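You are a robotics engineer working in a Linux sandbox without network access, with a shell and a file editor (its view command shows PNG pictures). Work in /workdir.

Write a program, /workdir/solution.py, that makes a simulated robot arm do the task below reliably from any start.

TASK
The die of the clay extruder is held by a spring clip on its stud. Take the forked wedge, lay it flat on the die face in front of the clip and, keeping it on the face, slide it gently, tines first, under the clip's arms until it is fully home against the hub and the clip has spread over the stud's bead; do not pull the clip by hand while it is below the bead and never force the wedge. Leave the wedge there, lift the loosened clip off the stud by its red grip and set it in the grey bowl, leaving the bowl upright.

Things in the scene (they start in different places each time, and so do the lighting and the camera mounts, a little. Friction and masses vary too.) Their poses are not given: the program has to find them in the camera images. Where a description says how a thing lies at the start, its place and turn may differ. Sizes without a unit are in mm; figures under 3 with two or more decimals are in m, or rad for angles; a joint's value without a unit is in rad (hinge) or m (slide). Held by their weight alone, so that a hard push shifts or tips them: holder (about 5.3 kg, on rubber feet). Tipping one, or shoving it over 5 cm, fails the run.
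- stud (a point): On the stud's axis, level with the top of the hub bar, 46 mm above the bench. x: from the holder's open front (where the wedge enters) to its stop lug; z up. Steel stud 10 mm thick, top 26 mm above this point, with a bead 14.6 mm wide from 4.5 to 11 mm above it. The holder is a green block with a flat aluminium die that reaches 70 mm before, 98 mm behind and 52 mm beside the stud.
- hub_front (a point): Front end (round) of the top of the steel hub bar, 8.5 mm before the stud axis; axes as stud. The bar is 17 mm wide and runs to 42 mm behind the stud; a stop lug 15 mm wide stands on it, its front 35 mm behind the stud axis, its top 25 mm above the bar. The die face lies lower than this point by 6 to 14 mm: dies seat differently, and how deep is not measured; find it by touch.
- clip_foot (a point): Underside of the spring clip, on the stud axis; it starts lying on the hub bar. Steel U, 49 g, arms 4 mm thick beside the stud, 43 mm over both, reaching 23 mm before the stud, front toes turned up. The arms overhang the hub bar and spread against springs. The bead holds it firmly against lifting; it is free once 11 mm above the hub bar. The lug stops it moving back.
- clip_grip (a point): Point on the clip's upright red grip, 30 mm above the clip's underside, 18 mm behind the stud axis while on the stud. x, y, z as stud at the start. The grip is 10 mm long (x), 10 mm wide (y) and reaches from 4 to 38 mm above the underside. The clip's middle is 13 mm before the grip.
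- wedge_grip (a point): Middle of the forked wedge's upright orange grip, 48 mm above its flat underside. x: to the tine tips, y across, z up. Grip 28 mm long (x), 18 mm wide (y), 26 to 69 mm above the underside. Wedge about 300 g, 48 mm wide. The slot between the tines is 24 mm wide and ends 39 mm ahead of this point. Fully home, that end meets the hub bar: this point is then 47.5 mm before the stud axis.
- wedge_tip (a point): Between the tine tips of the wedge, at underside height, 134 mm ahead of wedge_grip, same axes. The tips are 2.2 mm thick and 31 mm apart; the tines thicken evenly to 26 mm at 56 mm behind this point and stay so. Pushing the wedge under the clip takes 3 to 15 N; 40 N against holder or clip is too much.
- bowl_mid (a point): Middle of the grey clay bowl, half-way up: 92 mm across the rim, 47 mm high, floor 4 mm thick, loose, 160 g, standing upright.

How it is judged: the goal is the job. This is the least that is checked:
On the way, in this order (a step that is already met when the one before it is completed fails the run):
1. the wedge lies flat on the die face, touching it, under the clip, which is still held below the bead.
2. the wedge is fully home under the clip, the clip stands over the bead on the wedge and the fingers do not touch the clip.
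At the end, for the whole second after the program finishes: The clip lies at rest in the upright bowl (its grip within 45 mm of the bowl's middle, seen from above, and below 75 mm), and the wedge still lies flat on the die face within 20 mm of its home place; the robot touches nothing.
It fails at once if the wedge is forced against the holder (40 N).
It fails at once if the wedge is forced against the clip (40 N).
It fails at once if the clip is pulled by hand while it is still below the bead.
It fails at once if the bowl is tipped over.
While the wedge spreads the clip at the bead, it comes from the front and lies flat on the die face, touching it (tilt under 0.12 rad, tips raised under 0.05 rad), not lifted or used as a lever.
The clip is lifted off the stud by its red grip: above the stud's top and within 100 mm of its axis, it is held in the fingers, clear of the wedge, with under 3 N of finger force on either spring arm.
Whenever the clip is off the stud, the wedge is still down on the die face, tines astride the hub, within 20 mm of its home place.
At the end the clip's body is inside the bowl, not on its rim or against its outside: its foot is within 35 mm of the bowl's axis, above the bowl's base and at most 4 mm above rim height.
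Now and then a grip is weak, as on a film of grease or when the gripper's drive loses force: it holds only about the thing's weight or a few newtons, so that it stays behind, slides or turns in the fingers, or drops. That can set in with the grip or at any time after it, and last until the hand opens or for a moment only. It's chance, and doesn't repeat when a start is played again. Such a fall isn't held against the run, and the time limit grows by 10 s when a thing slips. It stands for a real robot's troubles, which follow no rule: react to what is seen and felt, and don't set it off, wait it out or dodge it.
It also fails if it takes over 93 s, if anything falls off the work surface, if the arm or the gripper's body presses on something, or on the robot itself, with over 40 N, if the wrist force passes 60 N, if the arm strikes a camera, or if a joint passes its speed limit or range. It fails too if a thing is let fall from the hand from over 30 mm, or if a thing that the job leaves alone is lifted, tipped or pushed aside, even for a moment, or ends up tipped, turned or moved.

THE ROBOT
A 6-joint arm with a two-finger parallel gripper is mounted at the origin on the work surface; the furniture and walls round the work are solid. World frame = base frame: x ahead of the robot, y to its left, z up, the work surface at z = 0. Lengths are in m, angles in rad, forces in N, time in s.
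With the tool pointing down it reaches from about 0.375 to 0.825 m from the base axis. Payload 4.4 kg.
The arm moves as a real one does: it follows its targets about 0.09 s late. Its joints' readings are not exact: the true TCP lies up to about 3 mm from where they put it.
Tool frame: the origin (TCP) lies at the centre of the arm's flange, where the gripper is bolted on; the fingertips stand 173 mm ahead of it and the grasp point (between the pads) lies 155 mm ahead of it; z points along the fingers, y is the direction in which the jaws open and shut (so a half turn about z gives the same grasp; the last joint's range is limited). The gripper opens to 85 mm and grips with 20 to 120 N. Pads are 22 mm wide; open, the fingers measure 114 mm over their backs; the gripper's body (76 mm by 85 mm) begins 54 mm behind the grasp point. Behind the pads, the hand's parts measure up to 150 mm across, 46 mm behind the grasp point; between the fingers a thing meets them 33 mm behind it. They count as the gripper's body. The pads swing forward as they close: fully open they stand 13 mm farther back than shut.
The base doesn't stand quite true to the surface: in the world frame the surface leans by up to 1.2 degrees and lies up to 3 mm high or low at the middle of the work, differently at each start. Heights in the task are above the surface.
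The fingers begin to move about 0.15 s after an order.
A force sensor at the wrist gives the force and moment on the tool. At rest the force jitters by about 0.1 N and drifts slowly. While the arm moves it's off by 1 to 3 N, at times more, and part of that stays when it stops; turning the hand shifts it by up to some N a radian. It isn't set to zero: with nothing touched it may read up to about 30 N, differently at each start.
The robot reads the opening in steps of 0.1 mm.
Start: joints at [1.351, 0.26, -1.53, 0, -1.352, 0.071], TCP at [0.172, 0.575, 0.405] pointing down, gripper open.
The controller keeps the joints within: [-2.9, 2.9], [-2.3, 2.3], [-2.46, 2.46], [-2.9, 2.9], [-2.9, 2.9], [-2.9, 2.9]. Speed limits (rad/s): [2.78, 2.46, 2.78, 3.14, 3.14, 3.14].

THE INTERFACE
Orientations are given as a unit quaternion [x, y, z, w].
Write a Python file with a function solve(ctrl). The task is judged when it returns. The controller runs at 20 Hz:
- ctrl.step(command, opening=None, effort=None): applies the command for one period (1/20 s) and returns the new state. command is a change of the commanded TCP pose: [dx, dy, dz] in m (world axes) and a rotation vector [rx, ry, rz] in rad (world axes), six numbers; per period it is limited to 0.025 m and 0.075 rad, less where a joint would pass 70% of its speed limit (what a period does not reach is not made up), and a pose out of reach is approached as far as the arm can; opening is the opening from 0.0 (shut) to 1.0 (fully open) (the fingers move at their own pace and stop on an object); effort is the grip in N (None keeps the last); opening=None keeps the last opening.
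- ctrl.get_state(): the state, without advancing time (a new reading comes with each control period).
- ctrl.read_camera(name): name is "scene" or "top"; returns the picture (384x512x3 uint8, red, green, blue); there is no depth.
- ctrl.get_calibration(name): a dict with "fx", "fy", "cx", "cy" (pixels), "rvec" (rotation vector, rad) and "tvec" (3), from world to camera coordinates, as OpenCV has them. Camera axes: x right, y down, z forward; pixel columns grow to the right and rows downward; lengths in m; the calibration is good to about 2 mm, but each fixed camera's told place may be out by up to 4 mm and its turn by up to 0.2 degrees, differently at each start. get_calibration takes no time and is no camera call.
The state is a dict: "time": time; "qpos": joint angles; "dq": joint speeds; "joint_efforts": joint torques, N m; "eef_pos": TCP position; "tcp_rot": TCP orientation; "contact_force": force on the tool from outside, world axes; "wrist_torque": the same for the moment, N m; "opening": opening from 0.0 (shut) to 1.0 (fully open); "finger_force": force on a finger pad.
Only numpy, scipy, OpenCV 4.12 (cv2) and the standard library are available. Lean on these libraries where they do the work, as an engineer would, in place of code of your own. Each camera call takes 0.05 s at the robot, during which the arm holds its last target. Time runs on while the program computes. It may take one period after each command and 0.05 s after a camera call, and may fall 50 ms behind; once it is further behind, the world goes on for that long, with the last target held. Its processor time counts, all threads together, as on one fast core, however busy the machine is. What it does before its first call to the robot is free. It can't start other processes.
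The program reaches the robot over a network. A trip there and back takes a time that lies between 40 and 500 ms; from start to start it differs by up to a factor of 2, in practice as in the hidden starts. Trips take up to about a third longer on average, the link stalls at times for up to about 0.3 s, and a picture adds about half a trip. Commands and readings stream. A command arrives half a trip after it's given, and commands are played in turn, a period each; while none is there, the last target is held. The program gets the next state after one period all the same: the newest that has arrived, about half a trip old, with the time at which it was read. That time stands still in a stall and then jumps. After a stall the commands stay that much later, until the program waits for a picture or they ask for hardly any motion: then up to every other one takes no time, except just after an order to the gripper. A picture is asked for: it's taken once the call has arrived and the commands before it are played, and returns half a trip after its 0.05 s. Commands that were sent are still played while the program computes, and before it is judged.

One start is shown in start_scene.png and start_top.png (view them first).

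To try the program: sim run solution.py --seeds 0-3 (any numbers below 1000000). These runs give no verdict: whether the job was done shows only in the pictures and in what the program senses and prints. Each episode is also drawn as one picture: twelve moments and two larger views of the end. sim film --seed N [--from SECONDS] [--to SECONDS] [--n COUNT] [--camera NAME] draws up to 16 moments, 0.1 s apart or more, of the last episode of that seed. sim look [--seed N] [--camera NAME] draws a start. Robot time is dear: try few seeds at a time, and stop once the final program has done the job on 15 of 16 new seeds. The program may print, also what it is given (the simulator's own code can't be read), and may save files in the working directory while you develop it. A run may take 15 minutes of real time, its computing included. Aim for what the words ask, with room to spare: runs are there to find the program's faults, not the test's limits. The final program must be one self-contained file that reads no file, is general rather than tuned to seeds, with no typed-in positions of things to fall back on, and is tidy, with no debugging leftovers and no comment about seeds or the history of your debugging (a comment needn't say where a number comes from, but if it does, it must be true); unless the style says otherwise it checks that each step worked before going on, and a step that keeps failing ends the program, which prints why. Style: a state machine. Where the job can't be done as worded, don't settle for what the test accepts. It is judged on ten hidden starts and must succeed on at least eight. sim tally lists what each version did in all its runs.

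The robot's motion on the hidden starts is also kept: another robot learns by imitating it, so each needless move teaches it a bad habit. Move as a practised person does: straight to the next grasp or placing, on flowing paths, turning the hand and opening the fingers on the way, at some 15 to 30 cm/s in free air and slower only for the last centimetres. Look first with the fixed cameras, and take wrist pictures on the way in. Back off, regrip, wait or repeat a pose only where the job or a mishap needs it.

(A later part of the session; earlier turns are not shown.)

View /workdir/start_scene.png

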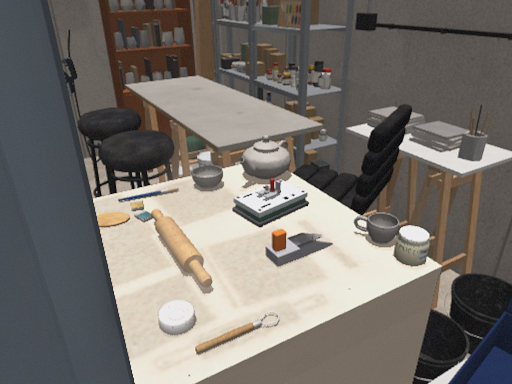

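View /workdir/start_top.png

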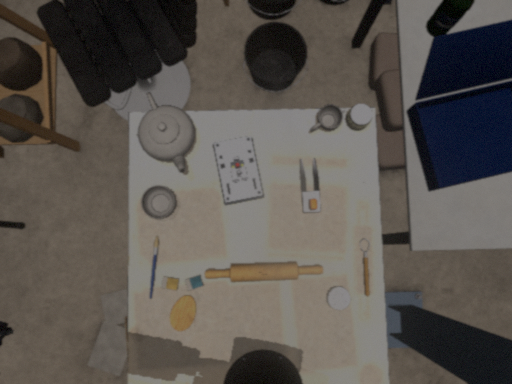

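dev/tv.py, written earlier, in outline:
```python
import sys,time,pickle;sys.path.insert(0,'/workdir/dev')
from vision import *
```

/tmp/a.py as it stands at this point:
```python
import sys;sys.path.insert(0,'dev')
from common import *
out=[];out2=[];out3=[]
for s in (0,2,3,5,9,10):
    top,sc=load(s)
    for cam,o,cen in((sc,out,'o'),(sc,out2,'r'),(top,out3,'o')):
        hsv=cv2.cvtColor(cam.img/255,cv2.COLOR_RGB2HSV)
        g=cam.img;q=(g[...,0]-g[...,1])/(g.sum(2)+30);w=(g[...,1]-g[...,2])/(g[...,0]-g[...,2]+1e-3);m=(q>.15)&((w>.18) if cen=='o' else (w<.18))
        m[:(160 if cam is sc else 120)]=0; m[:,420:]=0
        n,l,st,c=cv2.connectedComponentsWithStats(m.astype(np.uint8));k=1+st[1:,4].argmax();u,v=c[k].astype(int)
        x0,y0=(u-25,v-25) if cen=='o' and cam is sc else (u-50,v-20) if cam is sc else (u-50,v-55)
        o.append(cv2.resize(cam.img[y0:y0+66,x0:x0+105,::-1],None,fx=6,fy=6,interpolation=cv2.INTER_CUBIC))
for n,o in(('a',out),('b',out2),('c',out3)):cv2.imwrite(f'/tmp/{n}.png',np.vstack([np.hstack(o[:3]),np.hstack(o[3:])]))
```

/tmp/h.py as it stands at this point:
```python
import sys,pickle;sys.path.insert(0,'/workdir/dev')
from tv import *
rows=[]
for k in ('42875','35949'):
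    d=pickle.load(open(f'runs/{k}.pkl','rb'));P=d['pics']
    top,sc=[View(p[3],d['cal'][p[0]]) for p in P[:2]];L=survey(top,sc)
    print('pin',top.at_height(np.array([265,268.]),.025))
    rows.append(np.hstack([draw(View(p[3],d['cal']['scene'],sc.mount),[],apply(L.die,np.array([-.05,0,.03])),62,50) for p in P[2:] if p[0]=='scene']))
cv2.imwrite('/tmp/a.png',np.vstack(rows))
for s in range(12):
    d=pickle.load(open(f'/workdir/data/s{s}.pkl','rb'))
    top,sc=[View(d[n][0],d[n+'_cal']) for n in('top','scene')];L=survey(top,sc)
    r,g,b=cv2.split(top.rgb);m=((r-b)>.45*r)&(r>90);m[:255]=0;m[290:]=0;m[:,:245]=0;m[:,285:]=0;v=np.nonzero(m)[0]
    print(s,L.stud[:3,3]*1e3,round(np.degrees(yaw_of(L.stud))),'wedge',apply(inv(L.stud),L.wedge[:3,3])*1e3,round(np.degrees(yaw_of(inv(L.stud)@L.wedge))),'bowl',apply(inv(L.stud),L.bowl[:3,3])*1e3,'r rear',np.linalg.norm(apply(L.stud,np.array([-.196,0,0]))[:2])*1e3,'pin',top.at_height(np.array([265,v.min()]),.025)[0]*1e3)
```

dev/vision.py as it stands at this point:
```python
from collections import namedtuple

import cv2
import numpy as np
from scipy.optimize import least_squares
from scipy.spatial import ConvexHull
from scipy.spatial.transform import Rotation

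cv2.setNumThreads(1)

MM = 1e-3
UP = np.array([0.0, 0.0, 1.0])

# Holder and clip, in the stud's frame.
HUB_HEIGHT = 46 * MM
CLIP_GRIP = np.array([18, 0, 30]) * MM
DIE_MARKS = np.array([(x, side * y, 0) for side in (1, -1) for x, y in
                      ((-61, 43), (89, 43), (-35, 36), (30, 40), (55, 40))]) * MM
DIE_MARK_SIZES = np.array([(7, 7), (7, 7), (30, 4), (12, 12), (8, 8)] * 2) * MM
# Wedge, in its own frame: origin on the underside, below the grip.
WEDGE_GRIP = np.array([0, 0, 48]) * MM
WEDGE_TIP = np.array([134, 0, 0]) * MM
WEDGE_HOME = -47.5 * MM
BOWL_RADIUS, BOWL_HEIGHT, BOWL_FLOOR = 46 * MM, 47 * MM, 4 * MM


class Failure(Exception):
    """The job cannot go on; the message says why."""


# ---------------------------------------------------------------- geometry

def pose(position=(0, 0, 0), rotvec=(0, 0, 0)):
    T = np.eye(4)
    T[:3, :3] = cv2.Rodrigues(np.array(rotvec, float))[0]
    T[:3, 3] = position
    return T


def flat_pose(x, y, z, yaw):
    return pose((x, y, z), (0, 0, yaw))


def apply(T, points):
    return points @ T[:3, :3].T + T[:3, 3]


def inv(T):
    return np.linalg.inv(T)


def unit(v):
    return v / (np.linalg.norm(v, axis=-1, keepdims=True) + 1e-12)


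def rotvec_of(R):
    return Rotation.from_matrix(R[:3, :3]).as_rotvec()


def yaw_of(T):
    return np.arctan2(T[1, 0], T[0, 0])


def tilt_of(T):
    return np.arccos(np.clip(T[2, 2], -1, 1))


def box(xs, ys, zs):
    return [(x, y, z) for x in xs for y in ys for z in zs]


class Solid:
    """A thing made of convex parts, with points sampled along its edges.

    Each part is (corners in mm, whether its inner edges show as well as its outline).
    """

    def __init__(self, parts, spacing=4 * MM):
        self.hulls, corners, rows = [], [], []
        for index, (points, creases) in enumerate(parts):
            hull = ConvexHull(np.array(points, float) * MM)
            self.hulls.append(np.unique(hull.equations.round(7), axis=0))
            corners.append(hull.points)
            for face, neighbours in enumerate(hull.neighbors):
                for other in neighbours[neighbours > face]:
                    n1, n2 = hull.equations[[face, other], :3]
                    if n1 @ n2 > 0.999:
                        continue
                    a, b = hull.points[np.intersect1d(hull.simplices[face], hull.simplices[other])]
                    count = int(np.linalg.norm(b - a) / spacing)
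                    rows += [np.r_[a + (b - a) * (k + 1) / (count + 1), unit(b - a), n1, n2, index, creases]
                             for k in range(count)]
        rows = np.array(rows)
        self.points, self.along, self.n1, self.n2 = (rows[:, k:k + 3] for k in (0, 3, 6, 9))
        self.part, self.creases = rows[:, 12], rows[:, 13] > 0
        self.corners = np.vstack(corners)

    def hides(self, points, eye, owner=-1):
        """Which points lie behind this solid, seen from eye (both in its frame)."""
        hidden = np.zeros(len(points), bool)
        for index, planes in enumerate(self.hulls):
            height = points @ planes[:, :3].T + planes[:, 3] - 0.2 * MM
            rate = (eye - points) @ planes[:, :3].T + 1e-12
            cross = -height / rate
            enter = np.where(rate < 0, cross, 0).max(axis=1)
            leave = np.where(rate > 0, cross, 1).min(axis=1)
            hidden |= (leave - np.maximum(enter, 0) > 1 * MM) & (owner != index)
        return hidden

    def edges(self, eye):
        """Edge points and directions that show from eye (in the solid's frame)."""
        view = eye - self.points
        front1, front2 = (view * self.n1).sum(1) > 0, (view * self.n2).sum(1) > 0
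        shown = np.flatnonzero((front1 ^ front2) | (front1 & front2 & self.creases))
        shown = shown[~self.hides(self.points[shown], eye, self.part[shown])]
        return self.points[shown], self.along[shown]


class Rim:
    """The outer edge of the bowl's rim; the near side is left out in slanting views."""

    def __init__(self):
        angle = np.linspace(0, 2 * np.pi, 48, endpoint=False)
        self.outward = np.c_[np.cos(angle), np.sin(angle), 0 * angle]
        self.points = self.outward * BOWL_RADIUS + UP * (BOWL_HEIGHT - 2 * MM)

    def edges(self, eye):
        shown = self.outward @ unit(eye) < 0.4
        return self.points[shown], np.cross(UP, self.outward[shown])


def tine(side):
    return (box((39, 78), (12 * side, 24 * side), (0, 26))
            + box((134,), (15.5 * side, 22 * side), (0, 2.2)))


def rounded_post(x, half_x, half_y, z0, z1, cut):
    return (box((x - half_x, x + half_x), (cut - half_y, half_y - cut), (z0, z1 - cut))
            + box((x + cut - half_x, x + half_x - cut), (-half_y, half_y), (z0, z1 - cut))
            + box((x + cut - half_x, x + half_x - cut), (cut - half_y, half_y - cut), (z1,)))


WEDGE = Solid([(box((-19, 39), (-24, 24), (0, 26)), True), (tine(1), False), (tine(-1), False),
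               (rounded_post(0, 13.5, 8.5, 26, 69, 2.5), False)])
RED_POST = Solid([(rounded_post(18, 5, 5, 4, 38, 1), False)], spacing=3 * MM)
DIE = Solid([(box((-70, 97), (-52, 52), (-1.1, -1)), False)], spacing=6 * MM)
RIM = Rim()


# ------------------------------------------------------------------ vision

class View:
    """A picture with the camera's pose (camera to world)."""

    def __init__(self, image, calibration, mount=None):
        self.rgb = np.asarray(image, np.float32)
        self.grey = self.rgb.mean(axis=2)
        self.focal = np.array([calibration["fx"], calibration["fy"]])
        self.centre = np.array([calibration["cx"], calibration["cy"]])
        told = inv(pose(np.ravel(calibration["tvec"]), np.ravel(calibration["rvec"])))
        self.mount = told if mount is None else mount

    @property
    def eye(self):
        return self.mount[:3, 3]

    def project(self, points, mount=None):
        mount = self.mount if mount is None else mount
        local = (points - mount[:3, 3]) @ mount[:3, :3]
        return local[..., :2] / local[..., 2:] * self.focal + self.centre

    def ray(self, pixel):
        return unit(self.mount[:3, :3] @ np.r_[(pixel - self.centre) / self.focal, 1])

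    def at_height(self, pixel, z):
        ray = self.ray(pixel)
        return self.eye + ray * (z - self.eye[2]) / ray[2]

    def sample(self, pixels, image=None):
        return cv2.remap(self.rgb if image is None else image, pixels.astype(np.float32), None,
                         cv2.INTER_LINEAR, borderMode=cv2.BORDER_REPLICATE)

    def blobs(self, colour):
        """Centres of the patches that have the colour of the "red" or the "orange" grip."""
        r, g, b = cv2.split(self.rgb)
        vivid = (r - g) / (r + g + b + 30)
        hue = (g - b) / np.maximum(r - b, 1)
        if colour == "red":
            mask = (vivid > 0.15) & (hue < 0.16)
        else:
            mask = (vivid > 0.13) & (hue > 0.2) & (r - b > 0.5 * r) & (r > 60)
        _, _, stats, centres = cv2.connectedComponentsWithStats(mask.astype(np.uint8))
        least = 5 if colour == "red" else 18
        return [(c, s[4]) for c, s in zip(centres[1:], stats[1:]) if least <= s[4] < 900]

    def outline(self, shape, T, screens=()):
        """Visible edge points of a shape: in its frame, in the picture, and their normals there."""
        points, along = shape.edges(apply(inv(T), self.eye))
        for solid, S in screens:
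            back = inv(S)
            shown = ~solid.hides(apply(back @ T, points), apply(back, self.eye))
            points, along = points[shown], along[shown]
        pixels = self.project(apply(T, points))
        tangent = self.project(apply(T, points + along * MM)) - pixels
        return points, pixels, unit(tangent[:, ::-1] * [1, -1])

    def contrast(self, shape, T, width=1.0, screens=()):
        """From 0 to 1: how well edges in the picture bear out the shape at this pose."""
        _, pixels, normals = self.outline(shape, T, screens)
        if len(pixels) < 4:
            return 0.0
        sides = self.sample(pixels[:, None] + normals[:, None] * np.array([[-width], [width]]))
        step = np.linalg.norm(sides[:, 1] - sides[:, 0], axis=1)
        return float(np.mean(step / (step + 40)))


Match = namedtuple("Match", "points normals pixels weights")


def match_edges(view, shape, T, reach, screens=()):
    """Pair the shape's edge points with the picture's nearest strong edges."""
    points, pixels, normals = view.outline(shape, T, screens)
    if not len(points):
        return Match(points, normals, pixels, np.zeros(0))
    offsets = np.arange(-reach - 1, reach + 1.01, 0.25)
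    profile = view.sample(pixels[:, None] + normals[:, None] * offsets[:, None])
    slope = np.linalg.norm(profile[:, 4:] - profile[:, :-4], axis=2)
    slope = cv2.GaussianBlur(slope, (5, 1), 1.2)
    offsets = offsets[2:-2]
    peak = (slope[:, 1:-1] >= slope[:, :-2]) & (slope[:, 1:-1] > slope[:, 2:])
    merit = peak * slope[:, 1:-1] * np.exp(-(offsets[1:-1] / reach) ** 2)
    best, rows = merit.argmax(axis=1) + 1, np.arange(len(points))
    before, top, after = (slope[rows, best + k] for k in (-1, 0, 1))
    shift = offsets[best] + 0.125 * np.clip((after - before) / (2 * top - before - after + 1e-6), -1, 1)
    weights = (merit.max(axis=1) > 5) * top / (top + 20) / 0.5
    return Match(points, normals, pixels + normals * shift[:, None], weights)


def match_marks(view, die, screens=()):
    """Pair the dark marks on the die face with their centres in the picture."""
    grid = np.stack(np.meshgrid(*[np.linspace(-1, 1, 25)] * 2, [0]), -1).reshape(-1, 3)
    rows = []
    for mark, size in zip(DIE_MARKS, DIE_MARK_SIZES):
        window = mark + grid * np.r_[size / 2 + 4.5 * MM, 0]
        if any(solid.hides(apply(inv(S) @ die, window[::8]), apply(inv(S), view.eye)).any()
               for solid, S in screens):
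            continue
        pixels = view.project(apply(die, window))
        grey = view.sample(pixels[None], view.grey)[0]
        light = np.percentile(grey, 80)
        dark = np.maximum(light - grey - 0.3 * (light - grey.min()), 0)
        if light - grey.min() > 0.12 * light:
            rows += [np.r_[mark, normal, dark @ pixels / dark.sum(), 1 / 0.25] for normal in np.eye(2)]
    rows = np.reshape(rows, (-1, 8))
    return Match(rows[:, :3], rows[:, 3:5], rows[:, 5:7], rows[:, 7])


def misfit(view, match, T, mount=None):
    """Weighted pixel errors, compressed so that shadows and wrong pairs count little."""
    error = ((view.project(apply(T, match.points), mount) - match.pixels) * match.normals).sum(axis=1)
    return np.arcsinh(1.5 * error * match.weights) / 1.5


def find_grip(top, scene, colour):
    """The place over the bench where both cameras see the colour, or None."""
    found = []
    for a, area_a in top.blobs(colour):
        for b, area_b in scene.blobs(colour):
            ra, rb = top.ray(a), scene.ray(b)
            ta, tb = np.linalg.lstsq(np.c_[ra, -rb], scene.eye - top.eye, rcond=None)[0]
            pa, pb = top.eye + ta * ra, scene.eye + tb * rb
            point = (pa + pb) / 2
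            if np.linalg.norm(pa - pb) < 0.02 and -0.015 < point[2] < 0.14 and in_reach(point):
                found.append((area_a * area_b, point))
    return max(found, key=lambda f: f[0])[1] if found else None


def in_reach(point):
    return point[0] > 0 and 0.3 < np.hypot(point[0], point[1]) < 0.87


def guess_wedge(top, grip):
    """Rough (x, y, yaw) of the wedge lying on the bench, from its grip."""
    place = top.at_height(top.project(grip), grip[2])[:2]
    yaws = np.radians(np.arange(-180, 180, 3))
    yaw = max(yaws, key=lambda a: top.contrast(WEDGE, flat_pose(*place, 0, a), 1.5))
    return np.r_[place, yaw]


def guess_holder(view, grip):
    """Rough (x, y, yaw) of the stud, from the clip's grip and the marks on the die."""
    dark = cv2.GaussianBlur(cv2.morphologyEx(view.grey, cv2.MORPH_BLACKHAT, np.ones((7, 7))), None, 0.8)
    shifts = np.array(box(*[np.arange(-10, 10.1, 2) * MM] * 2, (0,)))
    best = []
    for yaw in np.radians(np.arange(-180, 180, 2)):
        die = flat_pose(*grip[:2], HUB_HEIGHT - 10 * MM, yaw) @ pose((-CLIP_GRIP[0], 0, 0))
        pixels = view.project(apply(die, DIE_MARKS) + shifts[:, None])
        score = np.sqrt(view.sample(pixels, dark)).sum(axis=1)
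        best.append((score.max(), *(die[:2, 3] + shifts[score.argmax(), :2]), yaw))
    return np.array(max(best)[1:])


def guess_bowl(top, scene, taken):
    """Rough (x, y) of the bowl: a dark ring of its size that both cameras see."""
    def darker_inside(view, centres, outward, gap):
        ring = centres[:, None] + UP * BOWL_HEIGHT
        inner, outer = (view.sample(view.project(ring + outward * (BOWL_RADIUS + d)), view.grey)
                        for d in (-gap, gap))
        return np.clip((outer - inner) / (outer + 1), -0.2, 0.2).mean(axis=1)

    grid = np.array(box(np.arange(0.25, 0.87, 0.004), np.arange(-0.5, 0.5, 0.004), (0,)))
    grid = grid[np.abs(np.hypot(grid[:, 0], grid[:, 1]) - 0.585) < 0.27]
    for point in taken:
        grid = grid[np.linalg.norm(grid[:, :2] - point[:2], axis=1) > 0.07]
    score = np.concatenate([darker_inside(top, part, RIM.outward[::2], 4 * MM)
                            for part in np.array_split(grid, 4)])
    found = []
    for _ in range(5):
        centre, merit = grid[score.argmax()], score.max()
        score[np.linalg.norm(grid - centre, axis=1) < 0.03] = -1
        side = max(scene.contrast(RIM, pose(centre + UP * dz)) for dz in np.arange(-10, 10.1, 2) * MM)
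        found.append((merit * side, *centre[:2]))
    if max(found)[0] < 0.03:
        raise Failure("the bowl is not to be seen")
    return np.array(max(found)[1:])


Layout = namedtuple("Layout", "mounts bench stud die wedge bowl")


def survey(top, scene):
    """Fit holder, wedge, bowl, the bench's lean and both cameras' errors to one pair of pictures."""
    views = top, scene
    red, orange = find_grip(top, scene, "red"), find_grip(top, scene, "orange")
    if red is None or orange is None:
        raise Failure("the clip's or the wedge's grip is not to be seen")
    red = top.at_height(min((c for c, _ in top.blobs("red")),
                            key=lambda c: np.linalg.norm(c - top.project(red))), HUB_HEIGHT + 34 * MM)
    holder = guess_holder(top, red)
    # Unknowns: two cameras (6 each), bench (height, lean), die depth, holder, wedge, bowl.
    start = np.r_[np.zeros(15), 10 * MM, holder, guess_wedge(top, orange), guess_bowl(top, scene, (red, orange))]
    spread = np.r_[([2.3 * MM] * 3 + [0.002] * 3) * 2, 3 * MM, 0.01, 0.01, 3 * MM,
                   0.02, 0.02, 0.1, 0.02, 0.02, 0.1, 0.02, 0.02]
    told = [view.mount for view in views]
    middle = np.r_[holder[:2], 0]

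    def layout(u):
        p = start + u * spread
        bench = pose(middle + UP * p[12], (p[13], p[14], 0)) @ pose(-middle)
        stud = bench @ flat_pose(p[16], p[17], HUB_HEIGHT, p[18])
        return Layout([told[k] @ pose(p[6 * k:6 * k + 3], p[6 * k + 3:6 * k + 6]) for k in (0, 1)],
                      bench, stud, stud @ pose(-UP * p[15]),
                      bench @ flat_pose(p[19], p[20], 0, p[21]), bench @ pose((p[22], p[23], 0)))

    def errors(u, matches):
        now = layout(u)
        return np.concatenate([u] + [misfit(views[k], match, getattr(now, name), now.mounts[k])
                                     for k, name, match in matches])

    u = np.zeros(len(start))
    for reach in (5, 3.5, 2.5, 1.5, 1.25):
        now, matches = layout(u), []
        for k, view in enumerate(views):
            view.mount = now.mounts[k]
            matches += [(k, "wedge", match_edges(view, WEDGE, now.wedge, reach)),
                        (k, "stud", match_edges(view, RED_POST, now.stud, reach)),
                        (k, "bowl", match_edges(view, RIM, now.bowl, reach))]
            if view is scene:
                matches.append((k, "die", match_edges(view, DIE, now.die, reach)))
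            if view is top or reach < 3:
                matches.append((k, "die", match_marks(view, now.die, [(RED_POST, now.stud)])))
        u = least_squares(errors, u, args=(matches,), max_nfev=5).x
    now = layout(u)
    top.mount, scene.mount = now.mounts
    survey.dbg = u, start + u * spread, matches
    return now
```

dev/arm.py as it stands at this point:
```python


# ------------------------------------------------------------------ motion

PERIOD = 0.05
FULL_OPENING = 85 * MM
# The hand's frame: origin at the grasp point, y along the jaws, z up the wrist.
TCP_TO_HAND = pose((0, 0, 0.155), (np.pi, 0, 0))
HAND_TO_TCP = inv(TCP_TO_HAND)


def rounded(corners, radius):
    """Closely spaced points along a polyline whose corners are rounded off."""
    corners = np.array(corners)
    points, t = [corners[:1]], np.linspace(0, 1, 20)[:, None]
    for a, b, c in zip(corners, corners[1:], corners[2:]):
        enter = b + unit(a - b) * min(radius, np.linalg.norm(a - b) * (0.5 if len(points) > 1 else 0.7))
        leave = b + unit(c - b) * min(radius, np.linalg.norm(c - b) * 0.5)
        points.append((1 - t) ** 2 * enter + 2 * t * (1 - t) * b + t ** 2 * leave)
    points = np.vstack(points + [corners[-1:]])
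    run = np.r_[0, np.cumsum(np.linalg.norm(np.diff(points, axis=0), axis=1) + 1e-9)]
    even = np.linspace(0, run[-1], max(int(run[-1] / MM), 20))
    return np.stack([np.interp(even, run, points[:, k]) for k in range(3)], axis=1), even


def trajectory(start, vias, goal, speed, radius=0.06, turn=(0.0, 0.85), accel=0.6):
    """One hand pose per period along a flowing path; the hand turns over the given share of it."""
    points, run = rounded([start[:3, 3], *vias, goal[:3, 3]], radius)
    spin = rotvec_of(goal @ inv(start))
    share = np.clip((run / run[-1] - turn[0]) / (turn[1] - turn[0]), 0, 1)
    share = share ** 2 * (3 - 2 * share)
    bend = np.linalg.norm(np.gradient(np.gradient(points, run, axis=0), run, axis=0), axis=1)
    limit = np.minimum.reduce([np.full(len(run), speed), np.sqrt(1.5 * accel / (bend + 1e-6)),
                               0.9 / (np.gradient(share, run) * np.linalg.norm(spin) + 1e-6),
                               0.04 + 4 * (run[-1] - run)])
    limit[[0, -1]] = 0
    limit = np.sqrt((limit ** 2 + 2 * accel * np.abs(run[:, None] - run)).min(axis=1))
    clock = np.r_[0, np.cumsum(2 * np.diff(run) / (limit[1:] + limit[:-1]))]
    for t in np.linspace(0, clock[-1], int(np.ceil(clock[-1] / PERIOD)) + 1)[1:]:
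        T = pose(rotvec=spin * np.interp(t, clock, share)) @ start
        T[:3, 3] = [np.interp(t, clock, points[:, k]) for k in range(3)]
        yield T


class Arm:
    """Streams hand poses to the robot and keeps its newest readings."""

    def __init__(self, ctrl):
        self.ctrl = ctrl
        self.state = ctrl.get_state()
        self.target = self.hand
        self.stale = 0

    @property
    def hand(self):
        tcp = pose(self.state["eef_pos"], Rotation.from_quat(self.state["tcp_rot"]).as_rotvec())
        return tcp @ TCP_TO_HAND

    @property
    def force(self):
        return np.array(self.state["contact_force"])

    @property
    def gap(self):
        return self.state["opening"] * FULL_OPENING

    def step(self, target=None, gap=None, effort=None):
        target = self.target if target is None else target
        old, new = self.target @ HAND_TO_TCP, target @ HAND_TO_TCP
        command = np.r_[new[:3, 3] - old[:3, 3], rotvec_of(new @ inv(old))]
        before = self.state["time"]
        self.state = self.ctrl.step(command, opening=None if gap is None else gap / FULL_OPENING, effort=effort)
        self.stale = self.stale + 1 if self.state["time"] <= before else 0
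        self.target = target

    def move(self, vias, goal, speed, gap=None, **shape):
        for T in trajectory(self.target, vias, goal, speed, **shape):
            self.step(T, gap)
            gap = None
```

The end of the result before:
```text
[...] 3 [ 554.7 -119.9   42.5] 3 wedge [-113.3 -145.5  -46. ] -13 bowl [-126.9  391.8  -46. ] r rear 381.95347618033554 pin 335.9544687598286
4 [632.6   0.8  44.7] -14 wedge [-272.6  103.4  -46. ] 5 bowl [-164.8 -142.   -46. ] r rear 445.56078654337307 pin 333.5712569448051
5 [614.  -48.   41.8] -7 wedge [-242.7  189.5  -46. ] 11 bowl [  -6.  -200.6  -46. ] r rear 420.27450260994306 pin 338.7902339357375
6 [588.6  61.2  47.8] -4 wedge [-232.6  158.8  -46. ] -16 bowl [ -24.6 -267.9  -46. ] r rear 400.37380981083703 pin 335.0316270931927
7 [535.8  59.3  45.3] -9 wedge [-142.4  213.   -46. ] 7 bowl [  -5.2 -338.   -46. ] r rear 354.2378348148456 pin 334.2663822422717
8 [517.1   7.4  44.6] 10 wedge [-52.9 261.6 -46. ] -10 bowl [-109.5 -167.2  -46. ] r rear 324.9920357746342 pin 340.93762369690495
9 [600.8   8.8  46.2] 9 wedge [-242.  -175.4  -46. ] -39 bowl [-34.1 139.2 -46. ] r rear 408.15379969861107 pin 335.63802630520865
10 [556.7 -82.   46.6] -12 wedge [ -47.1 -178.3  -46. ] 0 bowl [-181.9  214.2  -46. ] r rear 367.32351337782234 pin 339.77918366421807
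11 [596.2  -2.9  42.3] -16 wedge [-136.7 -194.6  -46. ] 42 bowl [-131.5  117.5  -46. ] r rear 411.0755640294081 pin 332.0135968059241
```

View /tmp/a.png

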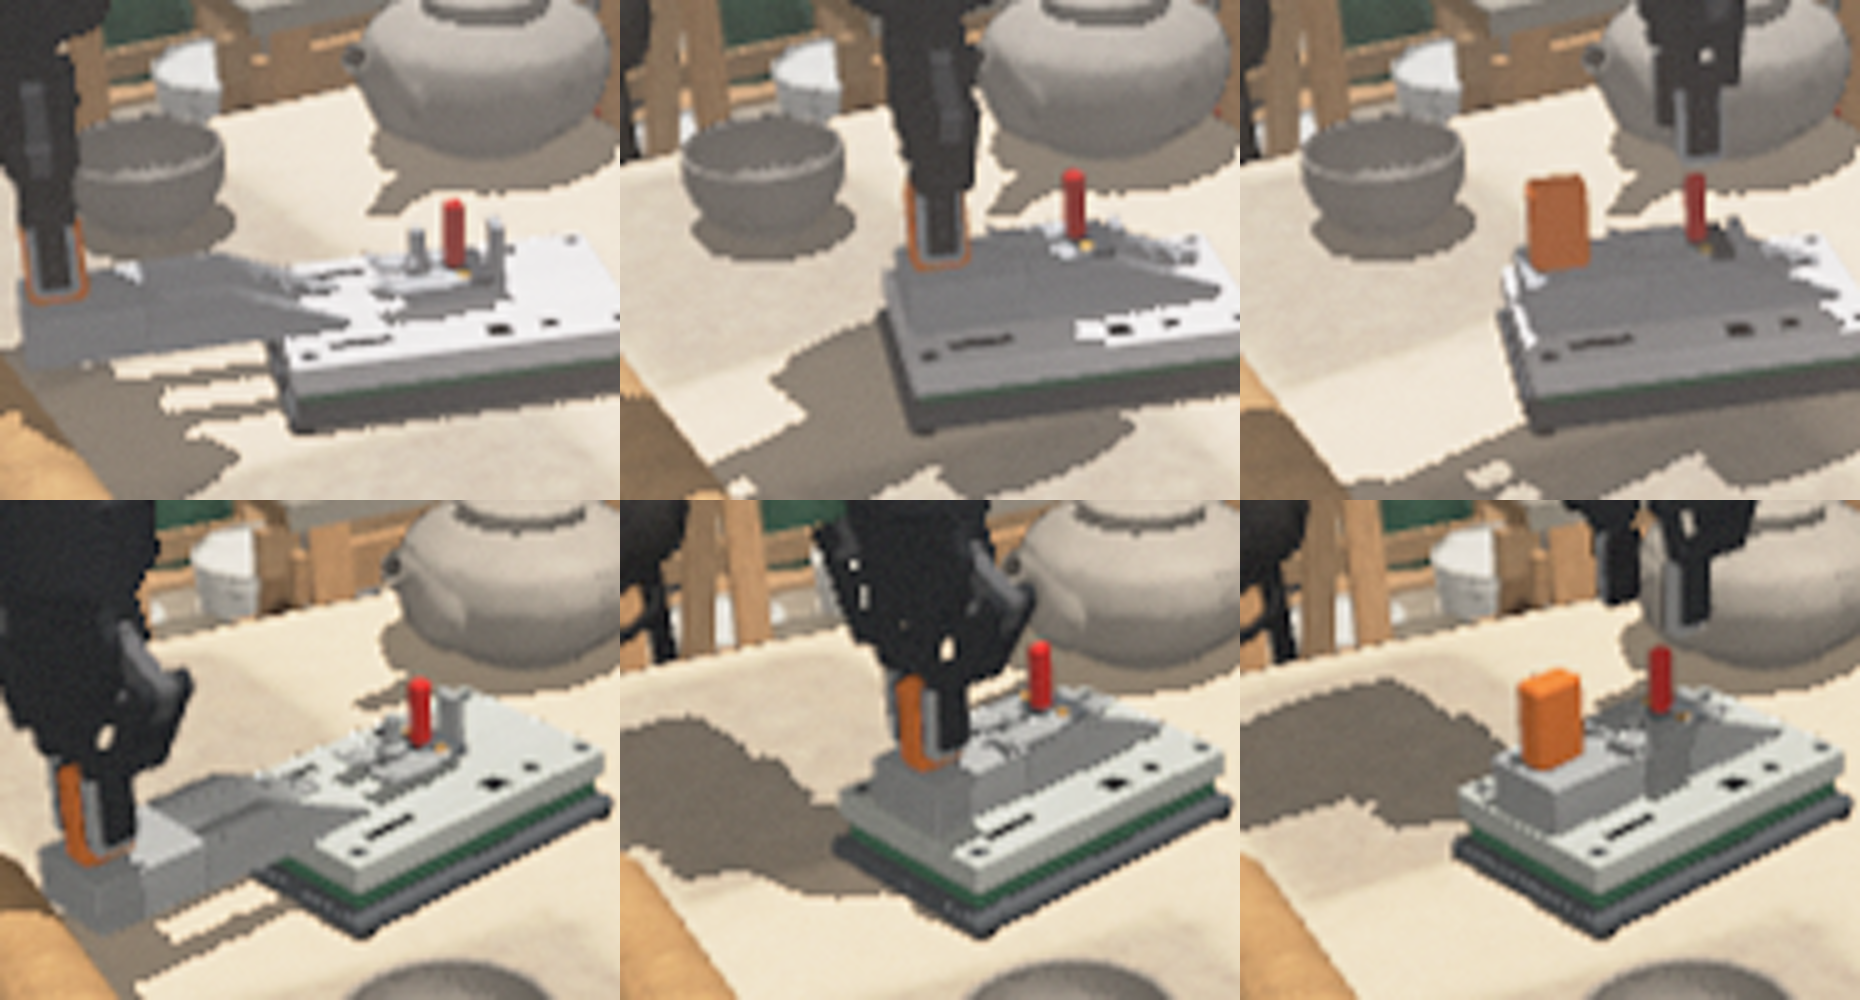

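```bash
cd /workdir; cat > /tmp/h.py <<'E'
import sys,pickle;sys.path.insert(0,'/workdir/dev')
from tv import *
class Cyl:
    def __init__(s,r):s.r=r
    def edges(s,eye):
        e=np.array([eye[0],0,eye[2]-s.r]);d=np.linalg.norm(e);e/=d;n=np.array([e[2],0,-e[0]]);c=s.r/d
        P=[np.array([0,y,s.r])+s.r*(c*e+sg*np.sqrt(1-c*c)*n) for sg in(1,-1) for y in np.linspace(-.07,.07,30)]
        return np.array(P),np.tile([0,1.,0],(60,1))
ims=[]
for s in range(12):
    d=pickle.load(open(f'/workdir/data/s{s}.pkl','rb'))
    V=[View(d[n][0],d[n+'_cal']) for n in('top','scene')];L=survey(*V)
    p=np.array([.31,-.02,0,.023]);T=lambda p:L.bench@flat_pose(p[0],-.02,0,p[2])
    for reach in(6,4,2,1.5):
        M=[match_edges(v,Cyl(p[3]),T(p),reach) for v in V]
        p=least_squares(lambda p:np.concatenate([misfit(v,m._replace(points=Cyl(p[3]).edges(apply(inv(T(p)),v.eye))[0]),T(p)) for v,m in zip(V,M)]),p,x_scale=.001).x
    W=L.die@pose((-.038-.134,0,0));c=apply(inv(T(p))@W,np.array([[-.019,.024,0],[-.019,-.024,0]]))
    print(s,p*1e3,'clear',(np.hypot(c[:,0],c[:,2]-p[3])-p[3])*1e3)
    if s in(1,8):ims.append(np.hstack([draw(v,[(Cyl(p[3]),T(p)),(WEDGE,W)],W[:3,3],70,55) for v in V]))
cv2.imwrite('/tmp/a.png',np.vstack(ims))
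E
python3 /tmp/h.py; sim film --seed 1 --from 8 --to 11 --n 6 --camera top
```

View /tmp/a.png

```text
0 [3.1e+02 8.0e+08 1.4e+01 2.6e+01] clear [17.1  2.9]
1 [ 3.1e+02 -3.3e+09  1.8e+01  2.8e+01] clear [-5.4  5.4]
2 [   310.8 296729.9     14.8     26.9] clear [85.  72.7]
3 [ 3.1e+02 -5.4e+11  1.7e+01  2.6e+01] clear [26.1 27.8]
4 [ 3.1e+02 -1.7e+10  1.8e+01  2.4e+01] clear [118.8 106.1]
5 [ 3.2e+02 -2.4e+13  1.6e+01  2.5e+01] clear [89.2 82.2]
6 [3.2e+02 2.0e+14 1.8e+01 2.4e+01] clear [61.7 57.4]
7 [ 3.1e+02 -7.8e+10  1.9e+01  2.6e+01] clear [18.   9.8]
8 [3.1e+02 2.1e+08 2.2e+01 2.6e+01] clear [-11.5  -5.7]
9 [3.2e+02 6.6e+14 1.3e+01 2.4e+01] clear [69.9 77.2]
10 [3.1e+02 3.6e+08 1.4e+01 2.6e+01] clear [35.8 25.3]
11 [   310.2 522607.4     16.7     23.6] clear [88.4 74.5]
picture: /workdir/pics/part_0_1.png
```

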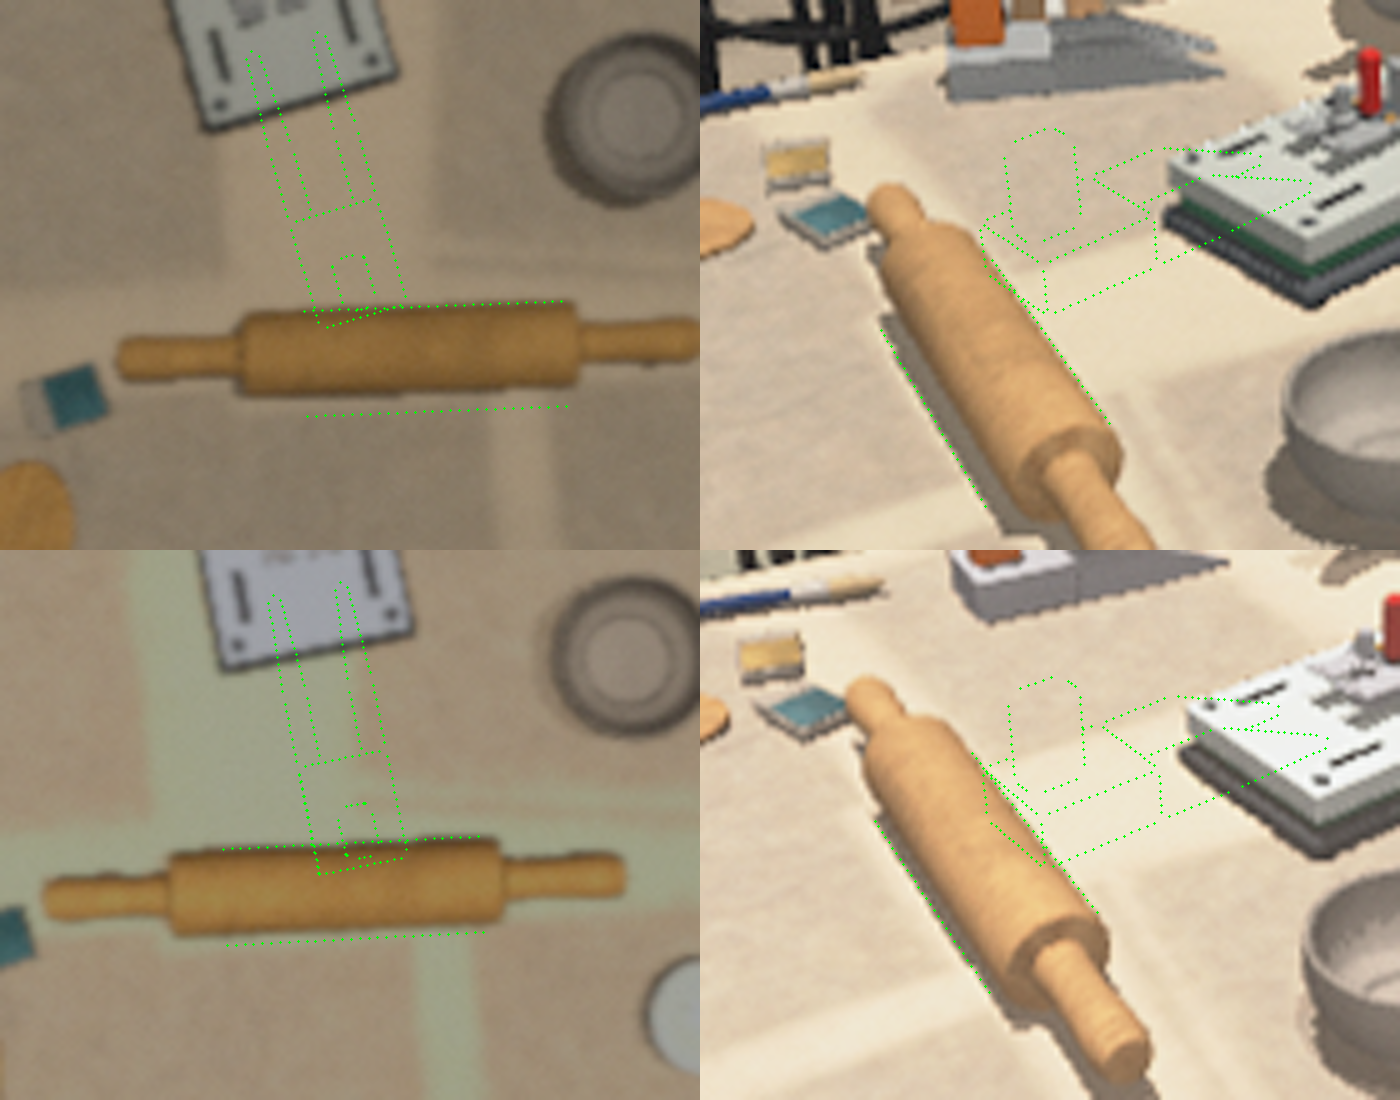

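```bash
cd /workdir; cat > dev/head.py <<'E'
"""Free the extruder's spring clip with the forked wedge and set the clip in the bowl.

Both fixed cameras locate the things once; the die face and the wedge's home are found by
touch. The class Job is the state machine: each state checks its result and names the next.
"""
E
python3 - <<'E'
s=open('/workdir/dev/vision.py').read()
s=s.replace("from collections import namedtuple","from collections import Counter, deque, namedtuple")
s=s.replace("WEDGE_HOME =","WEDGE_TAIL = -19 * MM\nWEDGE_THICKNESS = 26 * MM\nWEDGE_HOME =")
s=s.replace("CLIP_GRIP = np.array([18, 0, 30]) * MM\n","CLIP_GRIP = np.array([18, 0, 30]) * MM\nCLIP_MIDDLE = 5 * MM\n")
a=s.index("WEDGE = Solid");b=s.index("DIE = Solid")
s=s[:a]+'''ORANGE_PART = rounded_post(0, 13.5, 8.5, 26, 69, 2.5), False
RED_PART = rounded_post(18, 5, 5, 4, 38, 1), False
WEDGE = Solid([(box((-19, 39), (-24, 24), (0, 26)), True), (tine(1), False), (tine(-1), False), ORANGE_PART])
CLIP = Solid([(box((-23, 32), (-21, 21), (0, 4)), False), RED_PART], spacing=3 * MM)
ORANGE_POST = Solid([ORANGE_PART], spacing=3 * MM)
RED_POST = Solid([RED_PART], spacing=3 * MM)
'''+s[b:]
a=s.index("    def blobs(");b=s.index("    def outline(")
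s=s[:a]+'''    def colour_mask(self, colour):
        """The pixels that have the colour of the "red" or the "orange" grip."""
        r, g, b = cv2.split(self.rgb)
        vivid = (r - g) / (r + g + b + 30)
        hue = (g - b) / np.maximum(r - b, 1)
        if colour == "red":
            return (vivid > 0.15) & (hue < 0.16)
        return (vivid > 0.13) & (hue > 0.2) & (r - b > 0.5 * r) & (r > 60)

    def blobs(self, colour):
        """Centre and area of each patch of a grip's colour."""
        _, _, stats, centres = cv2.connectedComponentsWithStats(self.colour_mask(colour).astype(np.uint8))
        least = 5 if colour == "red" else 18
        return [(c, s[4]) for c, s in zip(centres[1:], stats[1:]) if least <= s[4] < 900]

    def blob_near(self, colour, point, within):
        """Centre of the largest such patch whose line of sight passes the point, or None."""
        near = [(area, centre) for centre, area in self.blobs(colour)
                if np.linalg.norm(np.cross(self.ray(centre), point - self.eye)) < within]
        return max(near, key=lambda found: found[0])[1] if near else None

'''+s[b:]
s=s.replace('''    red = top.at_height(min((c for c, _ in top.blobs("red")),
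                            key=lambda c: np.linalg.norm(c - top.project(red))), HUB_HEIGHT + 34 * MM)
    holder = guess_holder(top, red)
''','''    holder = guess_holder(top, top.at_height(top.blob_near("red", red, 0.02), HUB_HEIGHT + CLIP_GRIP[2]))
''')
s=s.replace('''    survey.dbg = u, start + u * spread, matches
''','''    if min(scene.contrast(WEDGE, now.wedge), scene.contrast(DIE, now.die)) < 0.4:
        raise Failure("the wedge or the holder does not match the pictures")
''').replace('''    place = top.at_height(top.project(grip), grip[2])[:2]
''','''    place = grip[:2]
''')
s+='''

def refine(views, shape, T, spread, reaches=(3, 2, 1.5)):
    """Fit a pose to the pictures' edges; spread says how far it may shift and turn on its own axes."""
    spread, u = np.array(spread), np.zeros(6)

    def placed(u):
        return T @ pose(*np.split(u * spread, 2))

    def errors(u, matches):
        return np.concatenate([u] + [misfit(view, match, placed(u)) for view, match in zip(views, matches)])

    for reach in reaches:
        matches = [match_edges(view, shape, placed(u), reach) for view in views]
        u = least_squares(errors, u, args=(matches,), max_nfev=5).x
    return placed(u)


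def room_behind(top, layout):
    """How far before the stud the wedge's lane is free of wooden things (x in the die's frame)."""
    xs, ys = np.arange(-0.15, -0.24, -0.5 * MM), np.linspace(-27, 27, 7) * MM
    lane = apply(layout.stud, np.array(box(xs, ys, (-HUB_HEIGHT / 2,)))).reshape(len(xs), len(ys), 3)
    r, _, b = cv2.split(top.sample(top.project(lane)))
    wood = ((r - b) > 0.42 * r).any(axis=1)
    return xs[wood.argmax()] if wood.any() else xs[-1]


def locate_wedge(top, scene, bench):
    """The pose of a wedge that may lie anyhow after a mishap."""
    views, grip = (top, scene), find_grip(top, scene, "orange")
    if grip is None:
        raise Failure("the wedge is not to be seen")

    def placed(yaw, pitch, roll):
        T = pose(grip + 4 * MM * -UP, Rotation.from_euler("ZYX", (yaw, pitch, roll)).as_rotvec())
        return T @ pose(-WEDGE_GRIP)

    def merit(T, width=1.5):
        return sum(view.contrast(WEDGE, T, width) for view in views)

    rough = sorted(box(np.radians(np.arange(0, 360, 6)), (-0.3, 0, 0.3), (0,))
                   + box(np.radians(np.arange(0, 360, 6)), (0,), (-np.pi / 2, np.pi / 2)),
                   key=lambda angles: -merit(placed(*angles), 2.5))[:5]
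    steps = np.array(box((-0.05, 0, 0.05), (-0.2, -0.1, 0, 0.1, 0.2), (-0.3, 0, 0.3)))
    fits = [refine(views, WEDGE, max((placed(*(angles + step)) for step in steps), key=merit),
                   [0.01] * 3 + [0.2] * 3, (4, 3, 2, 1.5)) for angles in rough]
    best = max(fits, key=lambda T: merit(T, 1))
    if merit(best, 1) < 0.8:
        raise Failure("the wedge does not match the pictures")
    local = inv(bench) @ best
    if tilt_of(local) < 0.08 and abs(local[2, 3]) < 6 * MM:
        level = bench @ flat_pose(*local[:2, 3], 0, yaw_of(local))
        return refine(views, WEDGE, level, (0.01, 0.01, 0, 0, 0, 0.1))
    return best


def locate_clip(top, scene, grip):
    """The pose of a fallen clip, given the place of its red grip."""
    views = top, scene
    reds = [cv2.GaussianBlur(view.colour_mask("red").astype(np.float32), None, 0.8) for view in views]
    axis = np.array(box(CLIP_GRIP[:1], (0,), np.linspace(7, 36, 6) * MM))

    def merit(T):
        return sum(view.contrast(CLIP, T) + view.sample(view.project(apply(T, axis))[None], red).mean()
                   for view, red in zip(views, reds))

    # (pitch, roll): upright, tilted, and at rest on its grip's end and a side, its back or its toes.
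    attitudes = [(0, 0), (0.45, 0), (-0.45, 0), (0, 0.45), (0, -0.45), (0, 2.0), (0, -2.0), (1.8, 0), (-2.4, 0)]
    guesses = [pose(grip, Rotation.from_euler("ZYX", (yaw, *attitude)).as_rotvec()) @ pose(-axis.mean(axis=0))
               for yaw in np.radians(np.arange(0, 360, 12)) for attitude in attitudes]
    best = sorted(guesses, key=merit)[-6:]
    return max((refine(views, CLIP, T, [4 * MM] * 3 + [0.12] * 3) for T in best), key=merit)
'''
open('/workdir/dev/vision.py','w').write(s)
E
cat > dev/arm.py <<'E'


# ------------------------------------------------------------------ motion

PERIOD = 0.05
FULL_OPENING = 85 * MM
INNER_REACH = 0.335
# The hand's frame: origin at the grasp point, y along the jaws, z up the wrist.
TCP_TO_HAND = pose((0, 0, 0.155), (np.pi, 0, 0))
HAND_TO_TCP = inv(TCP_TO_HAND)
FINGERTIP = 18 * MM


def rounded(corners, radius):
    """Evenly spaced points along a polyline with rounded corners, and their distances along it."""
    corners = np.array(corners)
    points, t = [corners[:1]], np.linspace(0, 1, 200)[:, None]
    for a, b, c in zip(corners, corners[1:], corners[2:]):
        enter = b + unit(a - b) * min(radius, np.linalg.norm(a - b) / 2)
        leave = b + unit(c - b) * min(radius, np.linalg.norm(c - b) / 2)
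        points.append((1 - t) ** 2 * enter + 2 * t * (1 - t) * b + t ** 2 * leave)
    points = np.vstack(points + [corners[-1:]])
    run = np.r_[0, np.cumsum(np.linalg.norm(np.diff(points, axis=0), axis=1) + 1e-9)]
    even = np.linspace(0, run[-1], int(np.clip(run[-1] / MM, 20, 400)))
    return np.stack([np.interp(even, run, points[:, k]) for k in range(3)], axis=1), even


def trajectory(start, vias, goal, speed, radius=0.05, turn=(0.0, 0.85), end_speed=0.0, accel=0.6):
    """One hand pose per period along a flowing path; the hand turns over the given share of it."""
    points, run = rounded([start[:3, 3], *vias, goal[:3, 3]], radius)
    spin = rotvec_of(goal @ inv(start))
    share = np.clip((run / run[-1] - turn[0]) / (turn[1] - turn[0]), 0, 1)
    share = share ** 2 * (3 - 2 * share)
    bend = np.linalg.norm(np.gradient(np.gradient(points, run, axis=0), run, axis=0), axis=1)
    limit = np.minimum.reduce([np.full(len(run), speed),
                               np.sqrt(1.5 * accel / (bend + 1e-6)),
                               1.0 / (np.gradient(share, run) * np.linalg.norm(spin) + 1e-6),
                               (end_speed + 2.5 * (run[-1] - run)) if end_speed else 0.04 + 4 * (run[-1] - run)])
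    limit[0], limit[-1] = 0, end_speed
    limit = np.sqrt((limit ** 2 + 2 * accel * np.abs(run[:, None] - run)).min(axis=1))
    clock = np.r_[0, np.cumsum(2 * np.diff(run) / (limit[1:] + limit[:-1]))]
    for t in np.linspace(0, clock[-1], int(np.ceil(clock[-1] / PERIOD)) + 1)[1:]:
        T = pose(rotvec=spin * np.interp(t, clock, share)) @ start
        T[:3, 3] = [np.interp(t, clock, points[:, k]) for k in range(3)]
        T[:2, 3] *= max(1, INNER_REACH / np.hypot(*T[:2, 3]))
        yield T


def detour(a, b):
    """A via point that bows the line from a to b out round the robot's base, if it needs one."""
    middle = (a + b) / 2
    outward = 0.45 / np.hypot(*middle[:2])
    return [middle * (outward, outward, 1)] if outward > 1.1 and np.linalg.norm(a - b) > 0.3 else []


class Arm:
    """Streams hand poses to the robot and keeps its newest readings."""

    def __init__(self, ctrl):
        self.ctrl = ctrl
        self.state = ctrl.get_state()
        self.target = self.hand
        self.recent = deque([self.state["contact_force"]], maxlen=7)
        self.zero = np.array(self.state["contact_force"])
        self.silent = 0
        self.effort = None

    @property
    def hand(self):
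        tcp = pose(self.state["eef_pos"], Rotation.from_quat(self.state["tcp_rot"]).as_rotvec())
        return tcp @ TCP_TO_HAND

    @property
    def force(self):
        return self.state["contact_force"] - self.zero

    @property
    def gap(self):
        return self.state["opening"] * FULL_OPENING

    @property
    def stalled(self):
        """Whether the link has stopped bringing new readings."""
        return self.silent >= 2

    def tare(self):
        self.zero = np.median(self.recent, axis=0)

    def holds(self, width):
        """Whether the fingers squeeze something at least about this wide."""
        return self.gap > 0.7 * width and self.state["finger_force"] > 8

    def step(self, target=None, gap=None, effort=None):
        target = self.target if target is None else target
        old, new = self.target @ HAND_TO_TCP, target @ HAND_TO_TCP
        command = np.r_[new[:3, 3] - old[:3, 3], rotvec_of(new @ inv(old))]
        before = self.state["time"]
        self.state = self.ctrl.step(command, opening=None if gap is None else gap / FULL_OPENING, effort=effort)
        self.silent = self.silent + 1 if self.state["time"] <= before else 0
        self.recent.append(self.state["contact_force"])
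        self.target = target

    def creep(self, velocity, max_lead):
        """One period of a move by feel; it waits while the readings trail the target too far."""
        lead = (self.target[:3, 3] - self.hand[:3, 3]) @ unit(velocity)
        waiting = self.stalled or lead > max_lead
        self.step(None if waiting else pose(velocity * PERIOD) @ self.target)

    def move(self, vias, goal, speed, gap=None, max_force=12.0, check=None, **shape):
        """Follow a path. False if it ends early, on a force or because check() turns false."""
        for T in trajectory(self.target, vias, goal, speed, **shape):
            self.step(T, gap)
            gap = None
            if np.linalg.norm(self.force) > max_force or (check and not check()):
                self.halt()
                return False
        return True

    def halt(self):
        """Take the target back to where the hand was last read."""
        shift = self.hand[:3, 3] - self.target[:3, 3]
        count = int(np.linalg.norm(shift) / 0.015) + 1
        for _ in range(count):
            self.step(pose(shift / count) @ self.target)

    def close(self, effort):
        """Shut the fingers until they squeeze something or meet."""
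        self.step(gap=0.0, effort=effort)
        for _ in range(30):
            if self.state["finger_force"] > 0.5 * effort or self.gap < 2 * MM:
                break
            self.step()

    def open(self, gap):
        """Open the fingers and wait until they are clear of what they held."""
        clear = min(self.gap + 6 * MM, gap - 1 * MM)
        self.step(gap=gap)
        for _ in range(30):
            if self.gap > clear:
                return
            self.step()
        raise Failure("the fingers do not open")
E
cat > dev/job.py <<'E'


# --------------------------------------------------------------------- job

WEDGE_HOLD = pose((0, 0, 53 * MM))             # the hand in the wedge's frame
CLIP_HOLD = pose((CLIP_GRIP[0], 0, 35 * MM))   # the hand in the clip's frame
WEDGE_WIDTH, WEDGE_GAP = 18 * MM, 44 * MM      # the grip's width, and the opening to go round it
CLIP_WIDTH, CLIP_GAP = 10 * MM, 30 * MM
LIGHT_GRIP, FIRM_GRIP = 25.0, 110.0
FAST, CARRYING, SLIDING, FEELING = 0.3, 0.22, 0.028, 0.007
CARRY_HEIGHT = 28 * MM                         # of the wedge over the die face
PRESS = 7.0                                    # N that keep the wedge on the die face
BALANCED = -85 * MM                            # from this x on, the wedge rests on the die unheld
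MAX_VISITS = 4


class Job:
    """The state machine. Each state is a method that returns the next state, or None at the end."""

    def __init__(self, ctrl):
        self.ctrl = ctrl
        self.arm = Arm(ctrl)
        self.layout = None
        self.wedge = None           # where the wedge was last seen lying
        self.clip = None            # where the clip was last seen
        self.hold = CLIP_HOLD       # the hand in the clip's frame
        self.touchdown = None       # x of the tine tips where the wedge is laid on the die
        self.offset = np.zeros(3)   # from where the cameras put a thing to where the arm finds it

    def run(self):
        state, visits = self.look, Counter()
        while state:
            visits[state] += 1
            if visits[state] > MAX_VISITS:
                raise Failure(f"the step {state.__name__} keeps failing")
            state = state()

    def mishap(self, what, state):
        print(f"{self.arm.state['time']:.1f} s: {what}")
        return state

    # ---- helpers

    def picture(self, name):
        mount = self.layout.mounts[name == "scene"] if self.layout else None
        return View(self.ctrl.read_camera(name), self.ctrl.get_calibration(name), mount)

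    def in_lane(self, x, y=0.0, z=0.0):
        """The hand's pose for the held wedge at this place on the die."""
        return self.layout.die @ pose((x, y, z)) @ WEDGE_HOLD

    def lane_position(self, hand):
        return (inv(self.layout.die) @ hand @ inv(WEDGE_HOLD))[:3, 3]

    def has_wedge(self):
        return self.arm.holds(WEDGE_WIDTH)

    def has_clip(self):
        return self.arm.holds(CLIP_WIDTH)

    def reach(self, grasp, gap):
        """Go to a grasp pose, coming in along the fingers."""
        start, above = self.arm.target[:3, 3], apply(grasp, UP * 0.09)
        self.arm.tare()
        return self.arm.move(detour(start, above) + [above], grasp, FAST, gap=gap, radius=0.25, turn=(0, 0.8))

    def clear_view(self, point):
        """Swing the arm out of both cameras' way and take their pictures."""
        start = self.arm.target
        bearing = np.arctan2(point[1], point[0]) + 0.65
        aside = flat_pose(0.45 * np.cos(bearing), 0.45 * np.sin(bearing), 0.2, bearing / 2)
        self.arm.tare()
        self.arm.move([apply(start, UP * max(0.05, 0.17 - start[2, 3]))], aside, FAST, max_force=30, turn=(0.2, 1))
        return self.picture("top"), self.picture("scene")

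    # ---- the wedge

    def look(self):
        top, scene = self.picture("top"), self.picture("scene")
        try:
            self.layout = survey(top, scene)
        except Failure as failure:
            return self.mishap(failure, self.look)
        self.wedge = self.layout.wedge
        depth = (inv(self.layout.die) @ self.layout.stud)[2, 3]
        # The tail must come down clear of whatever lies behind; a low die needs more room.
        tail = room_behind(top, self.layout) + depth / 2 - 2 * MM
        self.touchdown = np.clip(tail - WEDGE_TAIL + WEDGE_TIP[0], -33 * MM, -18 * MM)
        return self.take_wedge

    def take_wedge(self):
        if not self.reach(self.wedge @ WEDGE_HOLD, WEDGE_GAP):
            return self.mishap("the hand met something on its way to the wedge", self.find_wedge)
        self.arm.tare()
        self.arm.close(LIGHT_GRIP)
        if not self.has_wedge():
            return self.mishap("the fingers missed the wedge", self.find_wedge)
        return self.carry_wedge

    def carry_wedge(self):
        """Lift the wedge, bring it before the holder and glide in towards the die face.

        The glide runs forward so that no joint reverses as the slide begins: that would dip the hand.
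        """
        arm, x = self.arm, self.touchdown - WEDGE_TIP[0]
        start, rear = self.lane_position(arm.target), x - 35 * MM
        vias = [(start[0], start[1], max(CARRY_HEIGHT, start[2] + 20 * MM))]
        if start[0] > rear and abs(start[1]) > 0.11:
            vias.append((rear, np.sign(start[1]) * 0.09, CARRY_HEIGHT))
        vias += [(rear, 0, CARRY_HEIGHT), (x - 15 * MM, 0, 20 * MM)]
        floor = arm.target[2, 3]

        def carried():
            if arm.effort != FIRM_GRIP and arm.hand[2, 3] > floor + 1 * MM:
                arm.squeeze(FIRM_GRIP)
            self.weighed = self.weighed or np.linalg.norm(arm.force) < 6
            return self.has_wedge()

        if arm.move([self.in_lane(*via)[:3, 3] for via in vias], self.in_lane(x - 5 * MM, 0, 5 * MM), CARRYING,
                    max_force=np.inf, check=carried, turn=(0.12, 0.7), end_speed=1.4 * FEELING):
            return self.lay_wedge
        return self.mishap("the wedge slipped on the way", self.put_wedge_back)
E
echo
```

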